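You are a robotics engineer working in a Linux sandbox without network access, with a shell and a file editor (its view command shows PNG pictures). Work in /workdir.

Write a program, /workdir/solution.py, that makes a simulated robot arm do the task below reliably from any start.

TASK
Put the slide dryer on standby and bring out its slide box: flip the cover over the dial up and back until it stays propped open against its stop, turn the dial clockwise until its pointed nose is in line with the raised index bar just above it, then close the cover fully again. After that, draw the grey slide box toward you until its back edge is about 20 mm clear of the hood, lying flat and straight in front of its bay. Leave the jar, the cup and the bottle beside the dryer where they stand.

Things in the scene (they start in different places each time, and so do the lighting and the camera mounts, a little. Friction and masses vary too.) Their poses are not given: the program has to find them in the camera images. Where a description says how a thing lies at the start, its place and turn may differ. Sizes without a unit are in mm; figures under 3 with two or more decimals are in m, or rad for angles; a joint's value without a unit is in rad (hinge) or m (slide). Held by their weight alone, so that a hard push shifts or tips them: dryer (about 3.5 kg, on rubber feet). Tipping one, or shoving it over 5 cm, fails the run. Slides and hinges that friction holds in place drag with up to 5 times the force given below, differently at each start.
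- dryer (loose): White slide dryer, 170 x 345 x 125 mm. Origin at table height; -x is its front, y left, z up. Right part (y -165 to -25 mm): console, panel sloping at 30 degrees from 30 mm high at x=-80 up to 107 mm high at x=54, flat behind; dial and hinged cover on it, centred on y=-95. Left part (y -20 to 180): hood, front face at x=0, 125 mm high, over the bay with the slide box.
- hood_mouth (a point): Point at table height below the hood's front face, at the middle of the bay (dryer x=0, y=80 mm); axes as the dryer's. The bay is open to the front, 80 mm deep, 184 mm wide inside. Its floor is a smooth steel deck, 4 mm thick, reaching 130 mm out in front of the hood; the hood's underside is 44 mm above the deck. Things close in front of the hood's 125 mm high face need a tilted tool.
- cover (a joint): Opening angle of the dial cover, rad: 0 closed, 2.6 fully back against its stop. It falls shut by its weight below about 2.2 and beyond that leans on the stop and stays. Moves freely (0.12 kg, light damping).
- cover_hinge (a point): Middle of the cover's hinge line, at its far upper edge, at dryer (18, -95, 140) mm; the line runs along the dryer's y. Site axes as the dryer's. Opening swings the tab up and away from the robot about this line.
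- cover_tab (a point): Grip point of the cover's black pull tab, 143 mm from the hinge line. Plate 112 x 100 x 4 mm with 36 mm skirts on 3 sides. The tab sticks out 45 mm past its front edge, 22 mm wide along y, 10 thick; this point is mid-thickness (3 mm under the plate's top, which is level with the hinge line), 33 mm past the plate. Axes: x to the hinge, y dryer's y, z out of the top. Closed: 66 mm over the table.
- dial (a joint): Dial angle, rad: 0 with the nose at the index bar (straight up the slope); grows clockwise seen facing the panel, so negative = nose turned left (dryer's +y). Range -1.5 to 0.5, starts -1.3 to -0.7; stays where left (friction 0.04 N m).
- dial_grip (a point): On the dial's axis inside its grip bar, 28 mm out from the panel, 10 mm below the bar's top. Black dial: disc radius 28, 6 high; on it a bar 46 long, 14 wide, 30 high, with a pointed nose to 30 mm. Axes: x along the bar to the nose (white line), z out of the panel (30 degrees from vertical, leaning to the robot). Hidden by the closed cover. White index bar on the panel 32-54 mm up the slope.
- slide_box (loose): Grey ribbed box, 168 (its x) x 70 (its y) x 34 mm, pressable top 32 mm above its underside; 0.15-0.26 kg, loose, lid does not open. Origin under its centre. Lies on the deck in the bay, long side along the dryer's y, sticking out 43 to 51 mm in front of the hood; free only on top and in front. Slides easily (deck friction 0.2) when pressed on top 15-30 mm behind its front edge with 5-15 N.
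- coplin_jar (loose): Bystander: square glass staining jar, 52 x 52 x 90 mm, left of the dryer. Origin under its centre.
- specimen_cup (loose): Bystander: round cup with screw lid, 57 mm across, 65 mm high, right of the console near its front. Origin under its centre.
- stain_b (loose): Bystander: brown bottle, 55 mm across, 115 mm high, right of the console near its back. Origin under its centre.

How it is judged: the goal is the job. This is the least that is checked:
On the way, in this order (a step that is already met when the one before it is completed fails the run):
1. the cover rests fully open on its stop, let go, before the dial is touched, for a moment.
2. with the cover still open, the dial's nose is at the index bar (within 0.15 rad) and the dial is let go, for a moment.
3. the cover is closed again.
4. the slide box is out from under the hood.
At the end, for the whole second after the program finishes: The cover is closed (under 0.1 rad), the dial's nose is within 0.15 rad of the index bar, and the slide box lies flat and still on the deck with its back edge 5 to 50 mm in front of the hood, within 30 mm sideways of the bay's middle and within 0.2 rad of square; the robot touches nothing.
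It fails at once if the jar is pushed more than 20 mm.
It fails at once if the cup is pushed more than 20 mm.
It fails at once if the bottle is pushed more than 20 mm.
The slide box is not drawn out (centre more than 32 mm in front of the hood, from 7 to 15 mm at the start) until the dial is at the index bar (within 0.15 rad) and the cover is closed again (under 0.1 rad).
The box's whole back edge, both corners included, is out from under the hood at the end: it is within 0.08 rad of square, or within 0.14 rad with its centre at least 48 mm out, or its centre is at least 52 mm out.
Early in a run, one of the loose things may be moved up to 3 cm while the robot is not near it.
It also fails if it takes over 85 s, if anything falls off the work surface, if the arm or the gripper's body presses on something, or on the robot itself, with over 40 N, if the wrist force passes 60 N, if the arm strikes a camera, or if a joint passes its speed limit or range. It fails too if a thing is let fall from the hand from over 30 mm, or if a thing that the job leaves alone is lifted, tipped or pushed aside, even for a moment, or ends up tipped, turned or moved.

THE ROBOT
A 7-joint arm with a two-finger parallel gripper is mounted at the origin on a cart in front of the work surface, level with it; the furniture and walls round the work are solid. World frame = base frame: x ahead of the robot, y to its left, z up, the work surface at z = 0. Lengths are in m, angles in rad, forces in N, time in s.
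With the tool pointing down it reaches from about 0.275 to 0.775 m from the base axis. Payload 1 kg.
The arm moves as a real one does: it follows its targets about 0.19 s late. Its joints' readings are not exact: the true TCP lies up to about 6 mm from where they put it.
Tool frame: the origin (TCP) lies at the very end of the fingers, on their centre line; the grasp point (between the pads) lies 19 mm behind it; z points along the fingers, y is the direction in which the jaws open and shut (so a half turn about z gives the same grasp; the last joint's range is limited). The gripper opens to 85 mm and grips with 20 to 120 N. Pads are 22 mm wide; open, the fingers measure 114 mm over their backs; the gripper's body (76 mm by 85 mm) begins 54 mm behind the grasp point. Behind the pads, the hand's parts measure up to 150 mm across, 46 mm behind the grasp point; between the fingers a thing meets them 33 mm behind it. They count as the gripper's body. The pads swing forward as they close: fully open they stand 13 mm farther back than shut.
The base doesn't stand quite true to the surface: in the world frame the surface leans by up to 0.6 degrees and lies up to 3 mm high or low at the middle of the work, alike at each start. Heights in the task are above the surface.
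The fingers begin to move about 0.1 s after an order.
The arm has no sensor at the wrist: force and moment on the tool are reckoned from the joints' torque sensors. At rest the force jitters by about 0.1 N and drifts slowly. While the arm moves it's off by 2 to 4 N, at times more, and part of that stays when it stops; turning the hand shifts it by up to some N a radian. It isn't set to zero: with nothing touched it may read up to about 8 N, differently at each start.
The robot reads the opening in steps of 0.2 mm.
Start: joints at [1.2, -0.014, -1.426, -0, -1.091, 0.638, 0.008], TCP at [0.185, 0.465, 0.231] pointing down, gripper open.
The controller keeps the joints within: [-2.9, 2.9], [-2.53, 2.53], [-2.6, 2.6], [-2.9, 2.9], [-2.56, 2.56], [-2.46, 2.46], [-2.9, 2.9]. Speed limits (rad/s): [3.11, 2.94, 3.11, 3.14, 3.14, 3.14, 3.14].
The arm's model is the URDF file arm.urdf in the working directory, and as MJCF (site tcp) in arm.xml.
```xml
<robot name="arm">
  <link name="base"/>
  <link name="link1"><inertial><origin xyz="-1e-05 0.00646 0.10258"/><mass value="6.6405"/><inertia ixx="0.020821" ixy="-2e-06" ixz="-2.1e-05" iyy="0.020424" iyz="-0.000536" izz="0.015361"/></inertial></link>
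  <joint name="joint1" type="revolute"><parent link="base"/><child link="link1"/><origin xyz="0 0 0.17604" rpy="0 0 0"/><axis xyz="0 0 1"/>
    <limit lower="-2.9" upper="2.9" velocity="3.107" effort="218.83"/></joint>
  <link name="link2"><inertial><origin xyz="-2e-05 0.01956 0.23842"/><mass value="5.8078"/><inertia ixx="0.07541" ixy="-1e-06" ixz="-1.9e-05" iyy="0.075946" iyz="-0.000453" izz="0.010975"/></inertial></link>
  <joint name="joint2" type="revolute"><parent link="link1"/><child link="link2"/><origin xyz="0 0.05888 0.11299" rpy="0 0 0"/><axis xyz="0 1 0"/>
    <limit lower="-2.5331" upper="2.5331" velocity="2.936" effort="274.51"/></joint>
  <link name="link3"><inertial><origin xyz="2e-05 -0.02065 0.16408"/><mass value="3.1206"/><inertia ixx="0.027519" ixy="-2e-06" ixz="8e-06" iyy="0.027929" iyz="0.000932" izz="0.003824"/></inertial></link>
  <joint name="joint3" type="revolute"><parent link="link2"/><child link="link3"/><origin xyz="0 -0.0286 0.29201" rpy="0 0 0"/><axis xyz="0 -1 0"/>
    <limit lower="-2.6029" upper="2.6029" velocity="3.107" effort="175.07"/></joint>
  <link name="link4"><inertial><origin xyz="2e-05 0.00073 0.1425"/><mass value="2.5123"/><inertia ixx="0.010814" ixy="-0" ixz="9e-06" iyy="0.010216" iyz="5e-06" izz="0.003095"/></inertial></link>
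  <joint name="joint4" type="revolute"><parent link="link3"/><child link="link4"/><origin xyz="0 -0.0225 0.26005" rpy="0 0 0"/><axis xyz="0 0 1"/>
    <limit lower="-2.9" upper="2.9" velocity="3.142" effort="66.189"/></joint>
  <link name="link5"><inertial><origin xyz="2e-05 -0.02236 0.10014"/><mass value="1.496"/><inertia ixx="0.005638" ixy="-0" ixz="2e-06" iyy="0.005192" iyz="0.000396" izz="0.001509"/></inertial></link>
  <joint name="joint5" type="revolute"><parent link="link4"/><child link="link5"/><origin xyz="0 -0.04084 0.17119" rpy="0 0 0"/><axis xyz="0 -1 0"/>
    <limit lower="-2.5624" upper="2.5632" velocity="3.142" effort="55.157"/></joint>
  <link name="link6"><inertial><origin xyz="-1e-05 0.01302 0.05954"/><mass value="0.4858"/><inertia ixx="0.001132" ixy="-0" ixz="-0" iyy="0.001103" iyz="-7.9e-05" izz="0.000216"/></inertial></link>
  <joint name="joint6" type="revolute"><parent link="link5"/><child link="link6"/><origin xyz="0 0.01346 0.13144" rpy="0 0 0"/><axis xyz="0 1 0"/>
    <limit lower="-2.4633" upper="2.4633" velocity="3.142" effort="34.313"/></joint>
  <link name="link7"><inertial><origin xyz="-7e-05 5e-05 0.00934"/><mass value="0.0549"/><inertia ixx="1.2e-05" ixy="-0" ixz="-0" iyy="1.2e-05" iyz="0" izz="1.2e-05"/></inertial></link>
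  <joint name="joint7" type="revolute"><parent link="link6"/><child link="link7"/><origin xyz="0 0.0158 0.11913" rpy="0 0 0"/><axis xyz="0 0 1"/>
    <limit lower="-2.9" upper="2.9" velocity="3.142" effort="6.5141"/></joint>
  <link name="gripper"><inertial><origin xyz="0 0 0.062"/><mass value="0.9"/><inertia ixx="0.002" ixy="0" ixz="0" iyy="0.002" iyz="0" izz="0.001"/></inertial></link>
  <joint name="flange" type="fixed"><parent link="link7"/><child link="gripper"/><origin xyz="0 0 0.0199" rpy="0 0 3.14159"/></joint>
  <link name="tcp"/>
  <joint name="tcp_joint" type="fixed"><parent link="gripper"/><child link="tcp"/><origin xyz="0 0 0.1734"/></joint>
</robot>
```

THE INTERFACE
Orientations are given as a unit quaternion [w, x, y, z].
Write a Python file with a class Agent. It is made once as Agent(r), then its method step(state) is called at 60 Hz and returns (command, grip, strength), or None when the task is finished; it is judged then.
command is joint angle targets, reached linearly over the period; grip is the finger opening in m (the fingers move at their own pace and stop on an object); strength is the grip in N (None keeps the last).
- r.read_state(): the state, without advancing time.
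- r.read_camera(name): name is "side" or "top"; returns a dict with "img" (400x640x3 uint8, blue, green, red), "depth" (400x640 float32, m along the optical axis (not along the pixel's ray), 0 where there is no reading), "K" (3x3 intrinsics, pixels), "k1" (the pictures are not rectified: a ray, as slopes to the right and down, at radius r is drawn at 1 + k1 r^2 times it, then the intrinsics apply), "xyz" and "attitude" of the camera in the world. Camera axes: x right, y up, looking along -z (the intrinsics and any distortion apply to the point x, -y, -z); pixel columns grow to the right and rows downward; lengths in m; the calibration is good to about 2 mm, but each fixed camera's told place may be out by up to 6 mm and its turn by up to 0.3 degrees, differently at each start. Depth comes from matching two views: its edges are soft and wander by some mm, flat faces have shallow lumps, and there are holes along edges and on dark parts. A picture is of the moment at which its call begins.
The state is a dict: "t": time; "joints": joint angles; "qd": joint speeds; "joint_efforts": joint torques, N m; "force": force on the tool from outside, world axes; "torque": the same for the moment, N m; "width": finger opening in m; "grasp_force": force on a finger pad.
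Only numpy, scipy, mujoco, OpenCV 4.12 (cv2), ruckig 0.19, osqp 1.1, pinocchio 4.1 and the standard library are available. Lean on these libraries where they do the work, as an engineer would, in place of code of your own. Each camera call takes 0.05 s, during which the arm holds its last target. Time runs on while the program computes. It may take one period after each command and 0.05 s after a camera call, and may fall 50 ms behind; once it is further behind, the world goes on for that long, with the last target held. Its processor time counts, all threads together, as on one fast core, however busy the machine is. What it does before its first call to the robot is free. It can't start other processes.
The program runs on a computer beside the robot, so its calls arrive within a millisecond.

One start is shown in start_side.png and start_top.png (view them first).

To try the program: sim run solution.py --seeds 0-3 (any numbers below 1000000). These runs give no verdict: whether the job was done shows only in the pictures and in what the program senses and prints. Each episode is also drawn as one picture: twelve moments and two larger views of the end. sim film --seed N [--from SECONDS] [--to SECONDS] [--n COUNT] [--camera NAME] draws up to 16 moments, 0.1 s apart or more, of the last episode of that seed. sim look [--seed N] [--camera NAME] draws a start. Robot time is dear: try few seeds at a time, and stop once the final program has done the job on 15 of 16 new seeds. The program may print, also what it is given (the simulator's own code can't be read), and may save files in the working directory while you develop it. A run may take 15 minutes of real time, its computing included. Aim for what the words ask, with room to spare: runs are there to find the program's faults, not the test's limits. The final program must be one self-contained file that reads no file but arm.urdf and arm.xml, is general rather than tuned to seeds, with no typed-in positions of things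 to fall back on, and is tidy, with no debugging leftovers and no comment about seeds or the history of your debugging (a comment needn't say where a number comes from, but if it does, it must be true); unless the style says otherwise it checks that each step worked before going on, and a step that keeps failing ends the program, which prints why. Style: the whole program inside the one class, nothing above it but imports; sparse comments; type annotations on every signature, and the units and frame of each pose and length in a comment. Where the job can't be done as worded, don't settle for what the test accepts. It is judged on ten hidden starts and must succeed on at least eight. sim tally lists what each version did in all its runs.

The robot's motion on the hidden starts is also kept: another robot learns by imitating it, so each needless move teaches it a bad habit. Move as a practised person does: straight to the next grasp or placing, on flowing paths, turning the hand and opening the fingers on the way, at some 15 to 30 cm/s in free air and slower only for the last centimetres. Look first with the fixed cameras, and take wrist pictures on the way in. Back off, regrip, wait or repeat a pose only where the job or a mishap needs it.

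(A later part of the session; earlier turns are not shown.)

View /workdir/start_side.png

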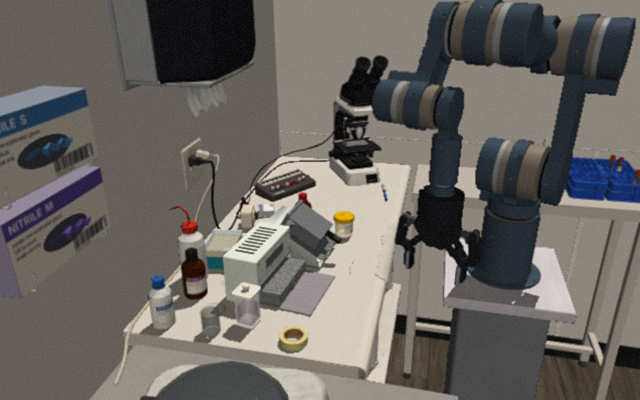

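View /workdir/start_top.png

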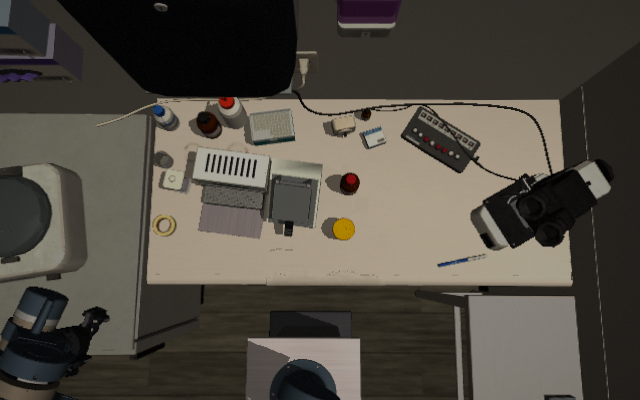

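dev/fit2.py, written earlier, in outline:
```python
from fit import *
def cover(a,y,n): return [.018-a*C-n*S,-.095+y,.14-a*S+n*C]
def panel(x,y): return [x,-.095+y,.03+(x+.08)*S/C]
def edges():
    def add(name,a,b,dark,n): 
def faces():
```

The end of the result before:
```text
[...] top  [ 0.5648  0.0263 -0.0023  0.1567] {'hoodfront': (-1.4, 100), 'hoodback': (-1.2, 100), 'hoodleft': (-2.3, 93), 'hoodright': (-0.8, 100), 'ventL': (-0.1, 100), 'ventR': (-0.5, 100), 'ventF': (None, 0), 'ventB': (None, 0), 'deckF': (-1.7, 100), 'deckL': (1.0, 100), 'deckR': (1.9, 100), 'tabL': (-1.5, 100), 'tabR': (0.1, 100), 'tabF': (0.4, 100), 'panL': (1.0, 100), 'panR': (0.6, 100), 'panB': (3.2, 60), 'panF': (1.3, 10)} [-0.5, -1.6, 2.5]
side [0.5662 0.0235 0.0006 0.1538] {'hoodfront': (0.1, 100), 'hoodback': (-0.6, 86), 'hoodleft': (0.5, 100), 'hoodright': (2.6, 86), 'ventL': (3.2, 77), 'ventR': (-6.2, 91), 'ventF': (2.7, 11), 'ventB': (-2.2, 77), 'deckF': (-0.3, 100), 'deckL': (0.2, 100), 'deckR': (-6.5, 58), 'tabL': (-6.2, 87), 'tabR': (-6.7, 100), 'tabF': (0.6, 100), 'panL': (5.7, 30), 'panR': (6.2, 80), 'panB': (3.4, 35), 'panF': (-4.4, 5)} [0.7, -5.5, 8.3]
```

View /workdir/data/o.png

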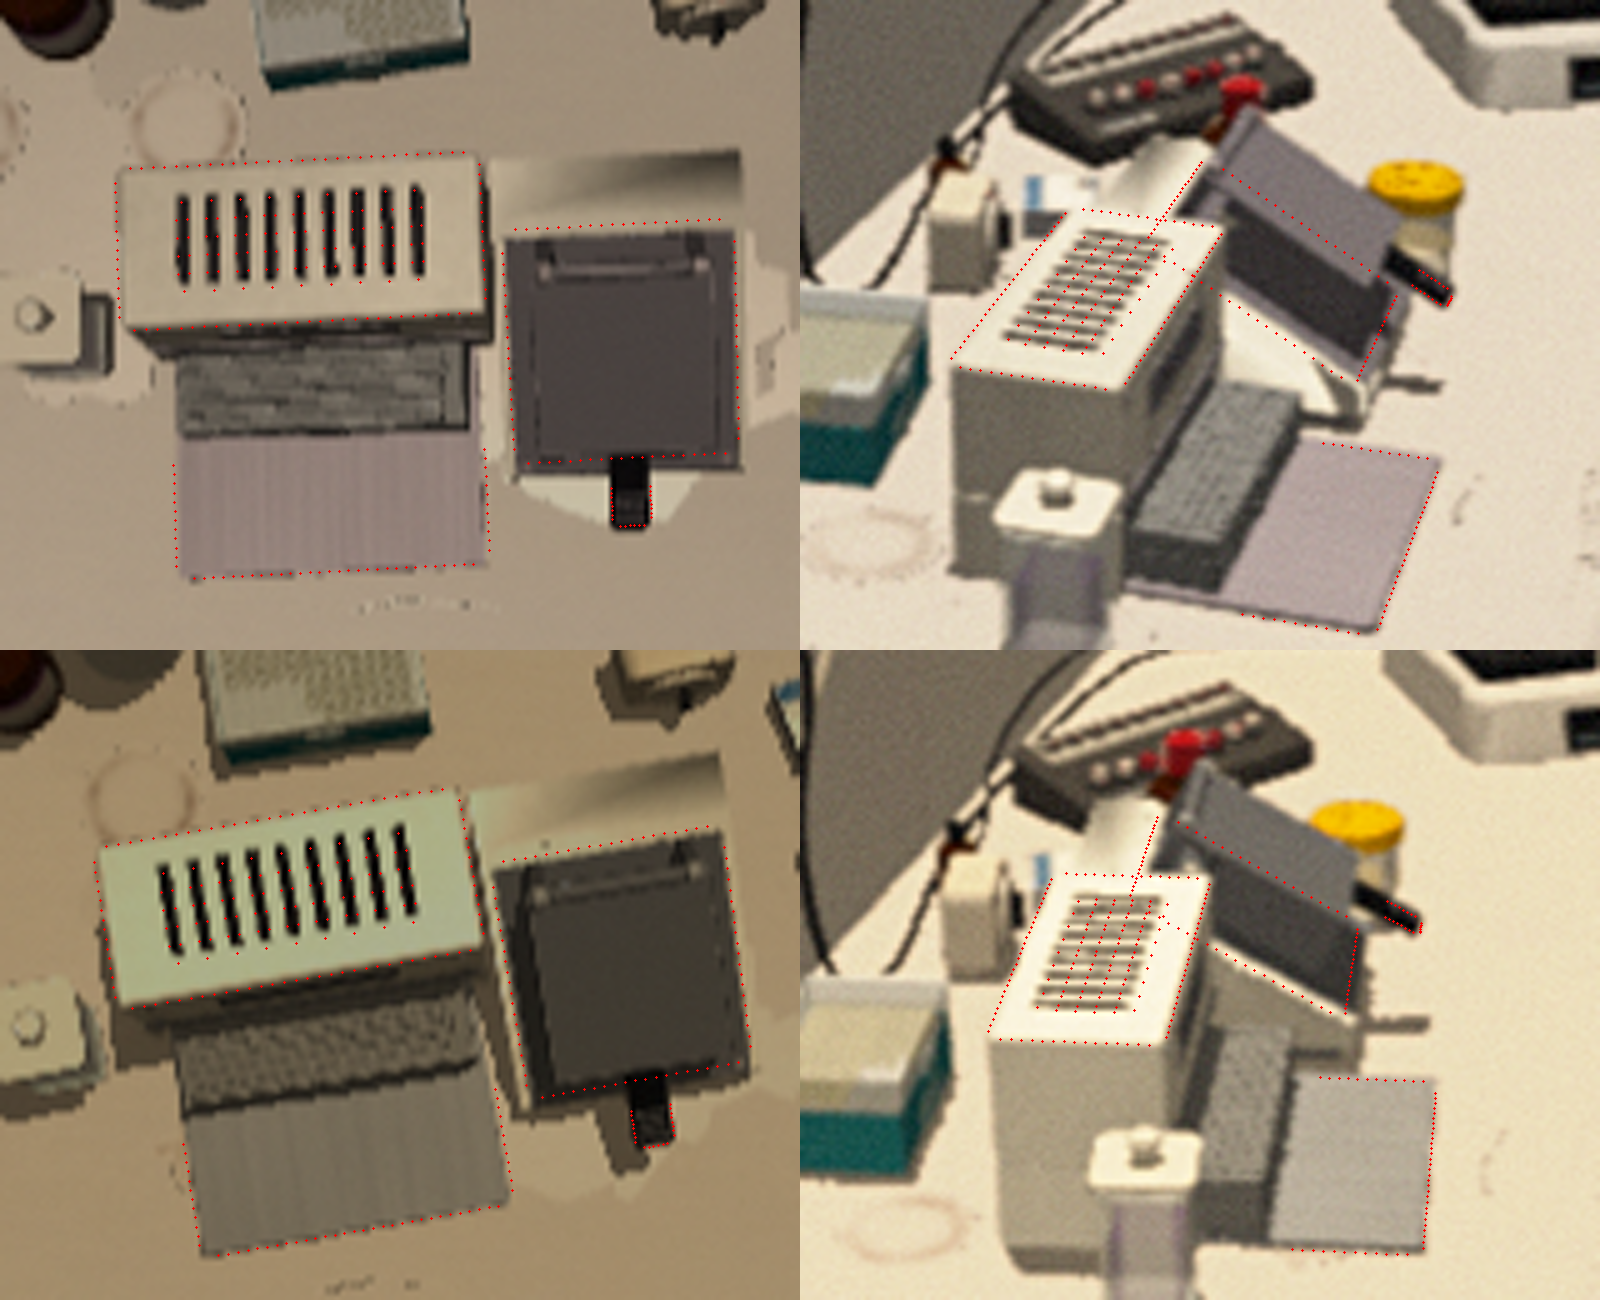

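```bash
cd /workdir; cat > dev/base.py <<'E'
import mujoco
from scipy.special import comb
class Base:
    def __init__(s,r):
        s.r=r;s.m=mujoco.MjModel.from_xml_path('/workdir/arm.xml');s.d=mujoco.MjData(s.m)
        s.plan=s.run();s.grip=.085;s.st=20.;s.log=[];s.pics={}
        s.qn=np.array([0,0,-1.5,0,-1.1,0,0.]);s.wn=np.array([.3,1,1,1,1,.3,0])
    def fk(s,q):
        s.d.qpos[:]=q;mujoco.mj_kinematics(s.m,s.d);return s.d.site_xpos[0].copy(),s.d.site_xmat[0].reshape(3,3).copy()
    def rot(s,p): return Rot.from_euler('ZYZ',[p[3],np.pi-p[4],p[5]]).as_matrix()
    def ik(s,p,q,gain):
        R=s.rot(p);J=np.zeros((6,7));q=q.copy()
        for i in range(3):
            x,r=s.fk(q);mujoco.mj_comPos(s.m,s.d);mujoco.mj_jacSite(s.m,s.d,J[:3],J[3:],0)
            e=np.r_[p[:3]-x,Rot.from_matrix(R@r.T).as_rotvec()]
            z=gain*s.wn*(s.qn-q)*(i==0)
            q+=z+J.T@np.linalg.solve(J@J.T+1e-6*np.eye(6),e-J@z)
        return q
    def go(s,p):
        g=min(.05,8*np.linalg.norm(p[:3]-s.p[:3]));s.p=p;s.q=s.ik(p,s.q,g)
    def L(s,xyz,pitch=np.pi/6,roll=0.): return np.r_[W(s.f,xyz),s.f[3],pitch,roll]
    def move(s,pts,T):
        P=np.array([s.p,*pts]);n=len(P)-1;k=np.arange(n+1);N=int(T*60)
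        for t in np.arange(1,N+1)/N:
            u=t**3*(10-15*t+6*t*t);s.go((comb(n,k)*u**k*(1-u)**(n-k))@P);yield
    def wait(s,T):
        for _ in range(int(T*60)):yield
    def snap(s,n): s.pics[n]={'state':s.r.read_state(),'top':s.r.read_camera('top'),'side':s.r.read_camera('side'),'f':s.f.copy()}
    def step(s,st):
        s.s=st
        try: next(s.plan)
        except StopIteration:
            pickle.dump((s.log,s.pics),open('/workdir/data/run_%d.pkl'%int(time.time()*1000),'wb'));return None
        s.log.append((getattr(s,'tag',''),st,s.p.copy(),s.grip));return s.q,s.grip,s.st
E
cat > dev/e1.py <<'E'
import sys;sys.path.insert(0,'/workdir/dev')
from fit2 import *
exec(open('/workdir/dev/base.py').read())
def arc(th,r=.143):
    a=th-np.pi/6;return np.array([.018-r*np.cos(a)-.003*np.sin(a),-.095,.14+r*np.sin(a)-.003*np.cos(a)])
class Agent(Base):
    def run(s):
        s.q=s.s['joints'].copy();x,R=s.fk(s.q);s.p=np.r_[x,np.arctan2(-R[0,1],R[1,1]),0,0]
        c=s.r.read_camera('top');b=coarse(c);p=np.array([b[1],b[2],0,b[3]])
        p,r,z=refine(c,p,['hoodfront','ventL','ventR','tabL','tabR','deckF','deckL','hoodright','panL','panR']);print(p,s.p);p[2]=0;s.f=p
        tz=np.array([S,0,-C]);g=arc(0)+.018*tz;s.grip=.06;s.tag='app'
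        yield from s.move([s.L(g-.05*tz+[-.03,.1,.05]),s.L(g-.05*tz)],2.6)
        yield from s.wait(.4);s.snap('pre');s.tag='in'
        yield from s.move([s.L(g)],.7)
        yield from s.wait(.4);s.snap('at');s.tag='close'
        F0=s.s['force'].copy();ey=np.array([-np.sin(p[3]),np.cos(p[3]),0])
        while s.grip>.015:
            s.grip-=.03/60;yield
            fy=(s.s['force']-F0)@ey
            if abs(fy)>1.5:break
        w=s.s['width'];e=np.sign(fy)*(w-.022)/2;print('touch',w,fy,e);s.f[:3]+=e*ey;s.tag='centre'
        s.grip=w
        yield from s.move([s.L(g)],.4)
        s.grip=.0
        yield from s.wait(.8);s.tag='arc'
        for t in np.arange(1,181)/180:
            u=t*t*(3-2*t);s.go(s.L(arc(2.48*u)+.018*tz));yield
        yield from s.wait(.4);s.snap('top');s.tag='rel';s.grip=.045
        yield from s.wait(.6);s.snap('rel');g=arc(2.48)+.018*tz;s.tag='away'
        yield from s.move([s.L(g-.09*tz),s.L([-.07,-.095,.3]),s.L([-.075,-.095,.2],roll=-1)],1.5)
        yield from s.wait(.4);s.snap('dial')
        yield from s.move([s.L([-.15,-.3,.25])],1.5)
        yield from s.wait(.4);s.snap('clear')
E
cat > dev/pl.py <<'E'
from fit2 import *
import sys
def runs(): return sorted(glob.glob('/workdir/data/run_*.pkl'))
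def crop(c,P,w=160,h=130,k=5,g=.7):
    u0=(proj(c,P)-[w/2,h/2]).astype(int);im=cv2.getRectSubPix(c['img'],(w,h),(u0[0]+(w-1)/2,u0[1]+(h-1)/2));im=(255*(im/255.)**g).astype(np.uint8)
    return cv2.resize(im,None,fx=k,fy=k,interpolation=cv2.INTER_CUBIC)
E
sim run dev/e1.py --seeds 2-2; cd dev; python - <<'E'
from pl import *
np.set_printoptions(precision=2,suppress=True,linewidth=200)
log,pics=pickle.load(open(runs()[-1],'rb'))
F0=log[0][1]['force']
for i,(tag,st,p,g) in enumerate(log):
    if i%(3 if tag in('close','centre','rel') else 8)==0: print(tag,round(st['t'],2),st['force']-F0,round(g*1e3,1),round(st['width']*1e3,1),round(st['grasp_force'],1),st['joints'])
cv2.imwrite('../data/o.png',np.vstack([np.hstack([crop(pics[n][c],W(pics[n]['f'],[-.06,-.095,.13]),k=4) for n in ('pre','at','dial','clear')]) for c in('top','side')]))
E
```

View /workdir/data/o.png

```text
seed 2: ran (16.05 s)
  peaks (forces smoothed over 0.04 s; joint_speed as a share of its limit): {'wrist_N': 15.95, 'joint_speed': 0.6}
  printed:
    [ 0.56133746  0.03006489  0.00359329 -0.13243054] [ 0.18473891  0.46424099  0.23068298 -1.94956026  0.          0.        ]
    touch 0.03318 -1.6981790081787715 -0.005590000000000001
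seed 2 drawn, picture: /workdir/pics/film_5_2.png
1 run
app 0.0 [0. 0. 0.] 60.0 85.3 0.0 [ 1.2  -0.01 -1.43  0.   -1.09  0.64  0.01]
app 0.18 [-0.07 -0.17  0.04] 60.0 82.0 0.0 [ 1.2  -0.01 -1.43  0.   -1.09  0.64  0.01]
app 0.32 [ 0.02  0.46 -0.34] 60.0 64.0 0.0 [ 1.2  -0.01 -1.43  0.   -1.09  0.64 -0.  ]
app 0.45 [-0.06  1.    0.37] 60.0 60.0 0.0 [ 1.19 -0.02 -1.43  0.   -1.1   0.64 -0.04]
app 0.58 [-0.26  0.74  0.42] 60.0 60.0 0.0 [ 1.17 -0.02 -1.44 -0.   -1.12  0.63 -0.12]
app 0.72 [0.2  0.67 0.3 ] 60.0 60.0 0.0 [ 1.13 -0.04 -1.46 -0.01 -1.15  0.62 -0.26]
app 0.85 [-0.93  0.85  0.37] 60.0 60.0 0.0 [ 1.09 -0.06 -1.49 -0.04 -1.19  0.6  -0.45]
app 0.98 [0.23 0.88 0.99] 60.0 60.0 0.0 [ 1.05 -0.09 -1.54 -0.1  -1.23  0.57 -0.68]
app 1.12 [-0.35 -0.1   0.72] 60.0 60.0 0.0 [ 1.01 -0.15 -1.63 -0.17 -1.27  0.51 -0.94]
app 1.25 [0.43 1.89 0.33] 60.0 60.0 0.0 [ 0.96 -0.23 -1.74 -0.25 -1.31  0.41 -1.2 ]
app 1.38 [ 0.84  1.46 -0.48] 60.0 60.0 0.0 [ 0.9  -0.34 -1.88 -0.32 -1.35  0.28 -1.46]
app 1.52 [0.2  0.96 0.41] 60.0 60.0 0.0 [ 0.81 -0.46 -2.01 -0.37 -1.39  0.13 -1.72]
app 1.65 [-1.07  0.82 -0.07] 60.0 60.0 0.0 [ 0.68 -0.56 -2.12 -0.38 -1.42 -0.03 -1.98]
app 1.78 [-0.91  1.15 -1.02] 60.0 60.0 0.0 [ 0.51 -0.62 -2.19 -0.35 -1.44 -0.17 -2.25]
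app 1.92 [-0.38  1.32  0.57] 60.0 60.0 0.0 [ 0.35 -0.64 -2.22 -0.28 -1.45 -0.29 -2.49]
app 2.05 [-0.23 -0.21 -0.28] 60.0 60.0 0.0 [ 0.2  -0.64 -2.24 -0.21 -1.45 -0.37 -2.7 ]
app 2.18 [-0.8   0.36  0.36] 60.0 60.0 0.0 [ 0.09 -0.63 -2.24 -0.14 -1.45 -0.42 -2.83]
app 2.32 [-1.59  1.21  0.91] 60.0 60.0 0.0 [ 0.01 -0.61 -2.24 -0.09 -1.44 -0.44 -2.88]
app 2.45 [-0.71  0.94  0.07] 60.0 60.0 0.0 [-0.03 -0.6  -2.24 -0.07 -1.44 -0.46 -2.89]
app 2.58 [-0.87  1.27 -0.78] 60.0 60.0 0.0 [-0.05 -0.59 -2.24 -0.05 -1.43 -0.47 -2.9 ]
app 2.72 [-0.47  0.63  0.26] 60.0 60.0 0.0 [-0.06 -0.59 -2.24 -0.04 -1.43 -0.47 -2.9 ]
app 2.85 [-0.34  1.01  0.22] 60.0 60.0 0.0 [-0.07 -0.58 -2.24 -0.04 -1.43 -0.47 -2.9 ]
app 2.98 [-0.42  0.88  0.02] 60.0 60.0 0.0 [-0.07 -0.58 -2.24 -0.04 -1.43 -0.47 -2.9 ]
in 3.22 [-0.31  0.76  0.19] 60.0 60.0 0.0 [-0.07 -0.58 -2.24 -0.04 -1.43 -0.47 -2.9 ]
in 3.35 [0.   0.61 0.55] 60.0 60.0 0.0 [-0.07 -0.58 -2.24 -0.04 -1.43 -0.47 -2.9 ]
in 3.48 [-0.23  0.38  1.08] 60.0 60.0 0.0 [-0.07 -0.56 -2.24 -0.04 -1.42 -0.48 -2.9 ]
in 3.62 [0.05 0.01 1.5 ] 60.0 60.0 0.0 [-0.07 -0.52 -2.24 -0.04 -1.39 -0.49 -2.9 ]
in 3.75 [-1.3   0.67  0.94] 60.0 60.0 0.0 [-0.07 -0.47 -2.24 -0.04 -1.36 -0.51 -2.9 ]
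in 3.88 [-0.84  0.93  0.92] 60.0 60.0 0.0 [-0.07 -0.43 -2.23 -0.04 -1.34 -0.52 -2.9 ]
in 4.02 [-1.03  0.65  0.61] 60.0 60.0 0.0 [-0.07 -0.42 -2.23 -0.04 -1.33 -0.53 -2.9 ]
in 4.15 [-0.53  0.5   1.12] 60.0 60.0 0.0 [-0.07 -0.41 -2.23 -0.04 -1.33 -0.53 -2.9 ]
close 4.25 [-0.73  0.52  1.13] 59.5 60.0 0.0 [-0.07 -0.41 -2.23 -0.04 -1.33 -0.53 -2.9 ]
close 4.4 [-0.15  0.7   1.33] 58.0 60.0 0.0 [-0.07 -0.41 -2.23 -0.04 -1.33 -0.53 -2.9 ]
close 4.45 [-0.12  0.84  1.59] 56.5 60.0 0.0 [-0.07 -0.41 -2.23 -0.04 -1.33 -0.53 -2.9 ]
close 4.5 [-0.05  1.11  1.48] 55.0 58.8 0.0 [-0.07 -0.41 -2.23 -0.04 -1.33 -0.53 -2.9 ]
close 4.55 [0.03 0.86 1.6 ] 53.5 57.1 0.0 [-0.07 -0.41 -2.23 -0.04 -1.33 -0.53 -2.9 ]
close 4.6 [-0.05  0.94  1.65] 52.0 55.7 0.0 [-0.07 -0.41 -2.23 -0.04 -1.33 -0.53 -2.9 ]
close 4.65 [0.13 0.84 1.6 ] 50.5 54.3 0.0 [-0.07 -0.41 -2.23 -0.04 -1.33 -0.53 -2.9 ]
close 4.7 [-0.11  0.88  1.77] 49.0 52.6 0.0 [-0.07 -0.41 -2.23 -0.04 -1.33 -0.53 -2.9 ]
close 4.75 [-0.13  1.02  1.64] 47.5 51.2 0.0 [-0.07 -0.41 -2.23 -0.04 -1.33 -0.53 -2.9 ]
close 4.8 [0.03 0.94 1.78] 46.0 49.8 0.0 [-0.07 -0.41 -2.23 -0.04 -1.33 -0.53 -2.9 ]
close 4.85 [0.25 0.93 1.56] 44.5 48.1 0.0 [-0.07 -0.41 -2.23 -0.04 -1.33 -0.53 -2.9 ]
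close 4.9 [-0.01  1.02  1.59] 43.0 46.7 0.0 [-0.07 -0.41 -2.23 -0.04 -1.33 -0.53 -2.9 ]
close 4.95 [0.01 1.1  1.68] 41.5 45.3 0.0 [-0.07 -0.41 -2.23 -0.04 -1.33 -0.53 -2.9 ]
close 5.0 [0.17 1.1  1.67] 40.0 43.8 0.0 [-0.07 -0.41 -2.23 -0.04 -1.33 -0.53 -2.9 ]
close 5.05 [0.03 0.98 1.8 ] 38.5 42.2 0.0 [-0.07 -0.41 -2.23 -0.04 -1.33 -0.53 -2.9 ]
close 5.1 [0.23 0.93 1.69] 37.0 40.8 0.0 [-0.07 -0.41 -2.23 -0.04 -1.33 -0.53 -2.9 ]
close 5.15 [0.1  0.91 1.67] 35.5 39.3 0.0 [-0.07 -0.41 -2.23 -0.04 -1.33 -0.53 -2.9 ]
close 5.2 [0.15 1.21 1.56] 34.0 37.7 0.0 [-0.07 -0.41 -2.23 -0.04 -1.33 -0.53 -2.9 ]
close 5.25 [0.11 1.   1.72] 32.5 36.3 0.0 [-0.07 -0.41 -2.23 -0.04 -1.33 -0.53 -2.9 ]
close 5.3 [0.14 1.05 1.65] 31.0 34.8 0.0 [-0.07 -0.41 -2.23 -0.04 -1.33 -0.53 -2.9 ]
centre 5.35 [-1.4  -1.1   2.42] 33.2 33.2 1.2 [-0.07 -0.41 -2.23 -0.04 -1.33 -0.53 -2.9 ]
centre 5.4 [-4.37 -3.37  3.14] 33.2 31.8 2.4 [-0.07 -0.41 -2.23 -0.04 -1.33 -0.53 -2.9 ]
centre 5.45 [-7.45 -5.4   3.86] 33.2 30.3 3.6 [-0.07 -0.41 -2.23 -0.04 -1.33 -0.53 -2.9 ]
centre 5.5 [-0.4   1.38  1.31] 33.2 32.9 0.0 [-0.07 -0.41 -2.23 -0.04 -1.33 -0.53 -2.9 ]
centre 5.55 [-0.25  1.21  1.51] 33.2 33.2 0.0 [-0.07 -0.41 -2.23 -0.04 -1.33 -0.53 -2.9 ]
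centre 5.6 [-0.19  1.29  1.43] 33.2 33.2 0.0 [-0.08 -0.41 -2.23 -0.04 -1.33 -0.53 -2.9 ]
centre 5.65 [-0.19  1.42  1.34] 33.2 33.2 0.0 [-0.08 -0.41 -2.23 -0.04 -1.33 -0.53 -2.9 ]
centre 5.7 [-0.09  1.2   1.79] 33.2 33.2 0.0 [-0.08 -0.41 -2.23 -0.04 -1.33 -0.53 -2.9 ]
centre 5.75 [-0.35  0.75  1.47] 0.0 33.2 0.0 [-0.09 -0.41 -2.23 -0.03 -1.33 -0.53 -2.9 ]
centre 5.8 [-0.31  0.86  1.78] 0.0 33.2 0.0 [-0.09 -0.41 -2.23 -0.03 -1.33 -0.53 -2.9 ]
centre 5.85 [-0.45  0.69  1.76] 0.0 33.2 0.0 [-0.1  -0.41 -2.23 -0.03 -1.33 -0.53 -2.9 ]
centre 5.9 [ 0.46 19.01  6.11] 0.0 27.5 8.9 [-0.1  -0.41 -2.23 -0.03 -1.33 -0.53 -2.9 ]
centre 5.95 [-2.41  0.73  4.69] 0.0 24.9 19.1 [-0.1  -0.41 -2.23 -0.02 -1.33 -0.53 -2.9 ]
centre 6.0 [-0.21  5.64  3.42] 0.0 24.9 19.5 [-0.1  -0.41 -2.23 -0.02 -1.33 -0.53 -2.9 ]
centre 6.05 [0.42 7.05 3.58] 0.0 24.9 19.6 [-0.1  -0.41 -2.23 -0.02 -1.33 -0.53 -2.9 ]
centre 6.1 [0.93 7.11 3.58] 0.0 24.9 19.6 [-0.1  -0.41 -2.23 -0.02 -1.33 -0.53 -2.9 ]
centre 6.15 [0.85 7.17 3.56] 0.0 24.9 19.6 [-0.1  -0.41 -2.23 -0.02 -1.33 -0.53 -2.9 ]
centre 6.2 [1.08 7.12 3.49] 0.0 24.9 19.6 [-0.1  -0.41 -2.23 -0.02 -1.33 -0.53 -2.9 ]
centre 6.25 [0.91 6.95 3.4 ] 0.0 24.9 19.6 [-0.1  -0.41 -2.23 -0.02 -1.33 -0.53 -2.9 ]
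centre 6.3 [1.   7.04 3.38] 0.0 24.9 19.6 [-0.1  -0.41 -2.23 -0.02 -1.33 -0.53 -2.9 ]
centre 6.35 [0.81 7.16 3.63] 0.0 24.9 19.6 [-0.1  -0.41 -2.23 -0.02 -1.33 -0.53 -2.9 ]
centre 6.4 [0.66 6.94 3.6 ] 0.0 24.9 19.6 [-0.1  -0.41 -2.23 -0.02 -1.33 -0.53 -2.9 ]
centre 6.45 [0.78 7.   3.65] 0.0 24.9 19.6 [-0.1  -0.41 -2.23 -0.02 -1.33 -0.53 -2.9 ]
centre 6.5 [0.76 6.93 3.33] 0.0 24.9 19.6 [-0.1  -0.41 -2.23 -0.02 -1.33 -0.53 -2.9 ]
arc 6.65 [1.09 6.93 3.44] 0.0 24.9 19.6 [-0.1  -0.41 -2.23 -0.02 -1.33 -0.53 -2.9 ]
arc 6.78 [5.49 6.34 4.02] 0.0 24.9 19.5 [-0.1  -0.41 -2.23 -0.02 -1.33 -0.53 -2.9 ]
arc 6.92 [9.03 8.61 3.25] 0.0 24.9 19.6 [-0.1  -0.42 -2.22 -0.02 -1.34 -0.54 -2.9 ]
arc 7.05 [10.75  8.72  0.94] 0.0 24.9 19.9 [-0.1  -0.44 -2.22 -0.02 -1.37 -0.54 -2.9 ]
arc 7.18 [ 7.9  10.99 -0.25] 0.0 24.9 20.4 [-0.1  -0.46 -2.22 -0.02 -1.4  -0.54 -2.9 ]
arc 7.32 [ 7.39 11.58 -2.44] 0.0 24.9 21.1 [-0.1  -0.49 -2.21 -0.02 -1.43 -0.54 -2.9 ]
arc 7.45 [ 7.9  12.86 -4.07] 0.0 24.9 21.6 [-0.1  -0.52 -2.19 -0.02 -1.47 -0.53 -2.9 ]
arc 7.58 [ 7.4  11.   -4.92] 0.0 24.9 21.8 [-0.1  -0.54 -2.16 -0.02 -1.5  -0.51 -2.9 ]
arc 7.72 [ 7.98  9.28 -7.11] 0.0 24.9 22.2 [-0.1  -0.55 -2.13 -0.02 -1.53 -0.49 -2.9 ]
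arc 7.85 [ 8.24  7.4  -8.68] 0.0 24.9 21.7 [-0.1  -0.55 -2.08 -0.02 -1.55 -0.45 -2.9 ]
arc 7.98 [ 9.37  4.75 -9.8 ] 0.0 24.4 22.6 [-0.1  -0.55 -2.02 -0.02 -1.55 -0.42 -2.9 ]
arc 8.12 [ 7.02  4.75 -9.08] 0.0 23.7 20.1 [-0.1  -0.52 -1.96 -0.02 -1.55 -0.37 -2.9 ]
arc 8.25 [  7.18   3.24 -11.37] 0.0 22.8 20.1 [-0.1  -0.48 -1.89 -0.02 -1.53 -0.33 -2.9 ]
arc 8.38 [  6.31   2.62 -14.41] 0.0 22.5 20.4 [-0.1  -0.43 -1.83 -0.01 -1.51 -0.28 -2.9 ]
arc 8.52 [  2.16   2.23 -13.3 ] 0.0 22.5 23.8 [-0.11 -0.38 -1.76 -0.01 -1.48 -0.23 -2.9 ]
arc 8.65 [ -1.39   1.65 -10.28] 0.0 22.5 34.4 [-0.11 -0.33 -1.7  -0.01 -1.44 -0.19 -2.9 ]
arc 8.78 [-2.22  0.03 -9.86] 0.0 22.5 43.5 [-0.11 -0.27 -1.65 -0.01 -1.41 -0.15 -2.9 ]
arc 8.92 [-5.71 -1.18 -7.12] 0.0 22.5 47.4 [-0.11 -0.22 -1.6  -0.01 -1.37 -0.12 -2.9 ]
arc 9.05 [-6.64 -1.74 -5.05] 0.0 22.5 46.1 [-0.11 -0.17 -1.56 -0.01 -1.33 -0.09 -2.9 ]
arc 9.18 [-6.21 -3.29 -6.04] 0.0 22.5 43.9 [-0.11 -0.13 -1.53 -0.01 -1.3  -0.07 -2.9 ]
arc 9.32 [-6.32 -3.55 -5.69] 0.0 22.5 42.8 [-0.12 -0.1  -1.5  -0.01 -1.28 -0.06 -2.9 ]
arc 9.45 [-6.87 -3.93 -2.96] 0.0 22.5 42.2 [-0.12 -0.07 -1.49 -0.01 -1.26 -0.05 -2.9 ]
arc 9.58 [-7.01 -4.2  -2.21] 0.0 22.5 41.1 [-0.12 -0.06 -1.48 -0.01 -1.25 -0.04 -2.9 ]
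arc 9.72 [-6.1  -4.26 -3.23] 0.0 22.5 39.8 [-0.12 -0.05 -1.47 -0.01 -1.24 -0.04 -2.9 ]
arc 9.85 [-6.57 -4.28 -3.09] 0.0 22.5 39.9 [-0.12 -0.05 -1.47 -0.01 -1.24 -0.04 -2.9 ]
rel 9.95 [-6.69 -4.03 -3.47] 45.0 22.5 39.9 [-0.12 -0.05 -1.47 -0.01 -1.24 -0.04 -2.9 ]
rel 10.1 [-6.81 -4.11 -3.56] 45.0 22.5 39.9 [-0.12 -0.05 -1.47 -0.01 -1.24 -0.04 -2.9 ]
rel 10.15 [-6.65 -4.3  -3.45] 45.0 22.5 39.9 [-0.12 -0.05 -1.47 -0.01 -1.24 -0.04 -2.9 ]
rel 10.2 [-1.47  0.14  0.59] 45.0 28.4 0.0 [-0.12 -0.05 -1.47 -0.01 -1.24 -0.04 -2.9 ]
rel 10.25 [-1.24 -0.01  0.21] 45.0 35.8 0.0 [-0.12 -0.05 -1.47 -0.01 -1.23 -0.04 -2.9 ]
rel 10.3 [-1.11  0.21  0.11] 45.0 43.4 0.0 [-0.12 -0.05 -1.47 -0.01 -1.23 -0.04 -2.9 ]
rel 10.35 [-1.31  0.26 -0.11] 45.0 45.0 0.0 [-0.12 -0.05 -1.47 -0.01 -1.23 -0.04 -2.9 ]
rel 10.4 [-1.29  0.21 -0.09] 45.0 45.0 0.0 [-0.12 -0.05 -1.47 -0.01 -1.23 -0.04 -2.9 ]
rel 10.45 [-1.17  0.21 -0.2 ] 45.0 45.0 0.0 [-0.12 -0.05 -1.47 -0.01 -1.23 -0.04 -2.9 ]
rel 10.5 [-1.26  0.14 -0.21] 45.0 45.0 0.0 [-0.12 -0.05 -1.47 -0.01 -1.23 -0.04 -2.9 ]
rel 10.55 [-1.23  0.23 -0.23] 45.0 45.0 0.0 [-0.12 -0.05 -1.47 -0.01 -1.23 -0.04 -2.9 ]
rel 10.6 [-1.4   0.05 -0.11] 45.0 45.0 0.0 [-0.12 -0.05 -1.47 -0.01 -1.23 -0.04 -2.9 ]
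away 10.85 [-0.92  0.07 -0.17] 45.0 45.0 0.0 [-0.12 -0.05 -1.47 -0.01 -1.23 -0.04 -2.9 ]
away 10.98 [-0.78  0.08 -0.12] 45.0 45.0 0.0 [-0.12 -0.05 -1.47 -0.01 -1.23 -0.04 -2.9 ]
away 11.12 [-0.03  0.38 -0.38] 45.0 45.0 0.0 [-0.12 -0.05 -1.47 -0.01 -1.23 -0.03 -2.9 ]
away 11.25 [-0.72  0.74 -0.04] 45.0 45.0 0.0 [-0.11 -0.09 -1.47 -0.01 -1.25 -0.01 -2.9 ]
away 11.38 [-0.27 -0.17  0.23] 45.0 45.0 0.0 [-0.11 -0.14 -1.49 -0.01 -1.27 -0.   -2.9 ]
away 11.52 [ 0.74  0.23 -0.08] 45.0 45.0 0.0 [-0.11 -0.22 -1.53 -0.01 -1.3   0.   -2.9 ]
away 11.65 [-0.06  0.21  0.63] 45.0 45.0 0.0 [-0.11 -0.32 -1.61 -0.01 -1.33 -0.02 -2.9 ]
away 11.78 [0.58 0.28 1.58] 45.0 45.0 0.0 [-0.11 -0.41 -1.71 -0.01 -1.37 -0.06 -2.9 ]
away 11.92 [-0.59  0.22  1.18] 45.0 45.0 0.0 [-0.11 -0.47 -1.81 -0.01 -1.39 -0.11 -2.9 ]
away 12.05 [ 0.19  0.32 -0.23] 45.0 45.0 0.0 [-0.11 -0.51 -1.88 -0.01 -1.4  -0.16 -2.9 ]
away 12.18 [-0.3   1.36 -0.31] 45.0 45.0 0.0 [-0.1  -0.52 -1.93 -0.01 -1.4  -0.19 -2.9 ]
away 12.32 [-0.19  0.37 -0.25] 45.0 45.0 0.0 [-0.1  -0.52 -1.95 -0.01 -1.4  -0.21 -2.9 ]
away 12.45 [0.07 0.52 0.2 ] 45.0 45.0 0.0 [-0.1  -0.52 -1.96 -0.01 -1.4  -0.22 -2.9 ]
away 12.58 [-0.02  0.26  0.13] 45.0 45.0 0.0 [-0.1  -0.52 -1.96 -0.01 -1.4  -0.22 -2.9 ]
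away 12.82 [-0.31  0.12  0.42] 45.0 45.0 0.0 [-0.1  -0.52 -1.97 -0.02 -1.4  -0.23 -2.9 ]
away 12.95 [-0.12 -0.02  0.47] 45.0 45.0 0.0 [-0.1  -0.52 -1.97 -0.02 -1.4  -0.23 -2.9 ]
away 13.08 [ 0.33  0.44 -0.37] 45.0 45.0 0.0 [-0.11 -0.52 -1.97 -0.01 -1.4  -0.23 -2.9 ]
away 13.22 [-0.54  1.1  -0.32] 45.0 45.0 0.0 [-0.16 -0.53 -1.97  0.01 -1.41 -0.23 -2.9 ]
away 13.35 [ 0.2   0.84 -0.49] 45.0 45.0 0.0 [-0.23 -0.55 -1.97  0.05 -1.43 -0.23 -2.9 ]
away 13.48 [-0.66  1.42  0.14] 45.0 45.0 0.0 [-0.34 -0.56 -1.97  0.11 -1.46 -0.23 -2.9 ]
away 13.62 [ 1.07  1.68 -0.67] 45.0 45.0 0.0 [-0.48 -0.57 -1.96  0.18 -1.49 -0.21 -2.9 ]
away 13.75 [ 0.2   0.88 -0.47] 45.0 45.0 0.0 [-0.63 -0.57 -1.94  0.24 -1.5  -0.19 -2.9 ]
away 13.88 [0.18 0.61 0.38] 45.0 45.0 0.0 [-0.76 -0.56 -1.91  0.3  -1.52 -0.16 -2.9 ]
away 14.02 [-0.92 -0.52 -0.88] 45.0 45.0 0.0 [-0.86 -0.54 -1.88  0.34 -1.52 -0.13 -2.9 ]
away 14.15 [0.68 0.38 0.46] 45.0 45.0 0.0 [-0.92 -0.52 -1.87  0.36 -1.52 -0.11 -2.9 ]
away 14.28 [ 0.15  0.52 -0.39] 45.0 45.0 0.0 [-0.95 -0.51 -1.85  0.37 -1.52 -0.1  -2.9 ]
away 14.42 [0.65 1.06 0.03] 45.0 45.0 0.0 [-0.96 -0.5  -1.85  0.38 -1.52 -0.09 -2.9 ]
away 14.55 [ 0.41  1.05 -0.15] 45.0 45.0 0.0 [-0.96 -0.5  -1.85  0.38 -1.52 -0.09 -2.9 ]
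```

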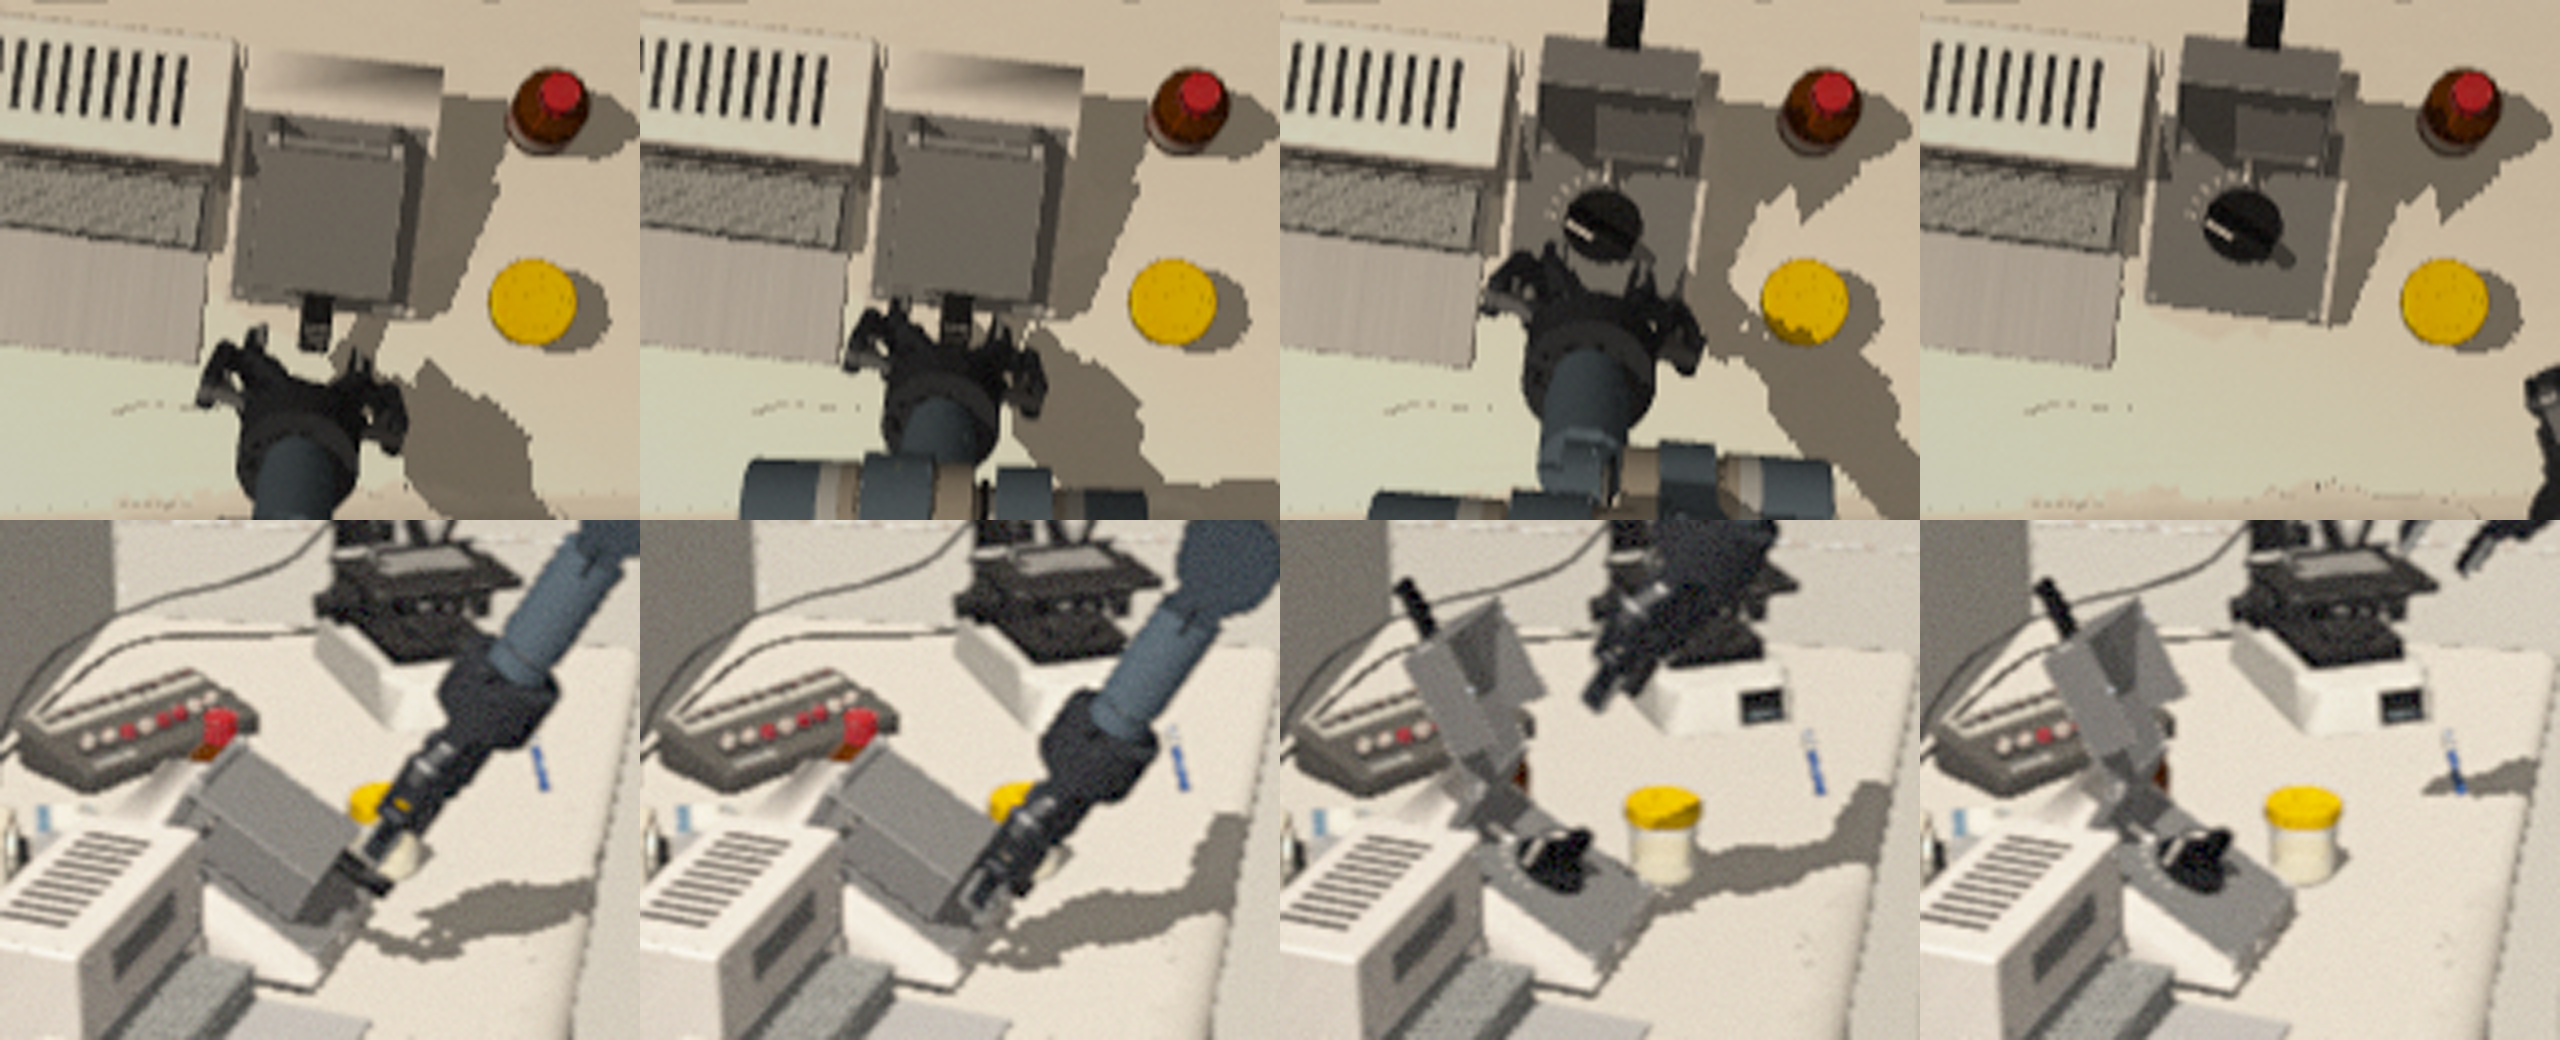

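```bash
cd /workdir/dev; python - <<'E'
from pl import *
exec(open('base.py').read())
np.set_printoptions(precision=2,suppress=True,linewidth=200)
log,pics=pickle.load(open(runs()[-1],'rb'))
B=Base(None)
t=np.array([l[1]['t'] for l in log]);X=np.array([B.fk(l[1]['joints'])[0] for l in log]);P=np.array([l[2][:3] for l in log])
i=[k for k,l in enumerate(log) if l[0]=='centre']
for k in i[:45:2]:print(round(t[k],2),(P[k]-P[i[0]])*1e3,(X[k]-P[i[0]])*1e3)
c=pics['clear']['top'];p=np.array([ 0.56133746,0.03006489,0.00359329,-0.13243054])
out=[]
for h in(0.0,.006,.038):
    a,y=np.mgrid[.15:0:-.00025,.07:-.07:-.00025]
    L=np.stack([-.08+a*C-h*S,y-.095,.03+a*S+h*C],-1);uv=proj(c,W(p,L)).astype(np.float32)
    im=cv2.remap(c['img'],uv[...,0],uv[...,1],cv2.INTER_CUBIC);im=(255*(im/255.)**.5).astype(np.uint8)
    im[::40,::4]=(0,0,255);im[::4,::40]=(0,0,255);im[:,280]=(255,0,0);im[280]=(255,0,0);out.append(im)
cv2.imwrite('../data/o.png',np.hstack(out))
E
```

View /workdir/data/o.png

```text
Traceback (most recent call last):
  File "<stdin>", line 5, in <module>
  File "<string>", line 6, in __init__
AttributeError: 'Base' object has no attribute 'run'
```

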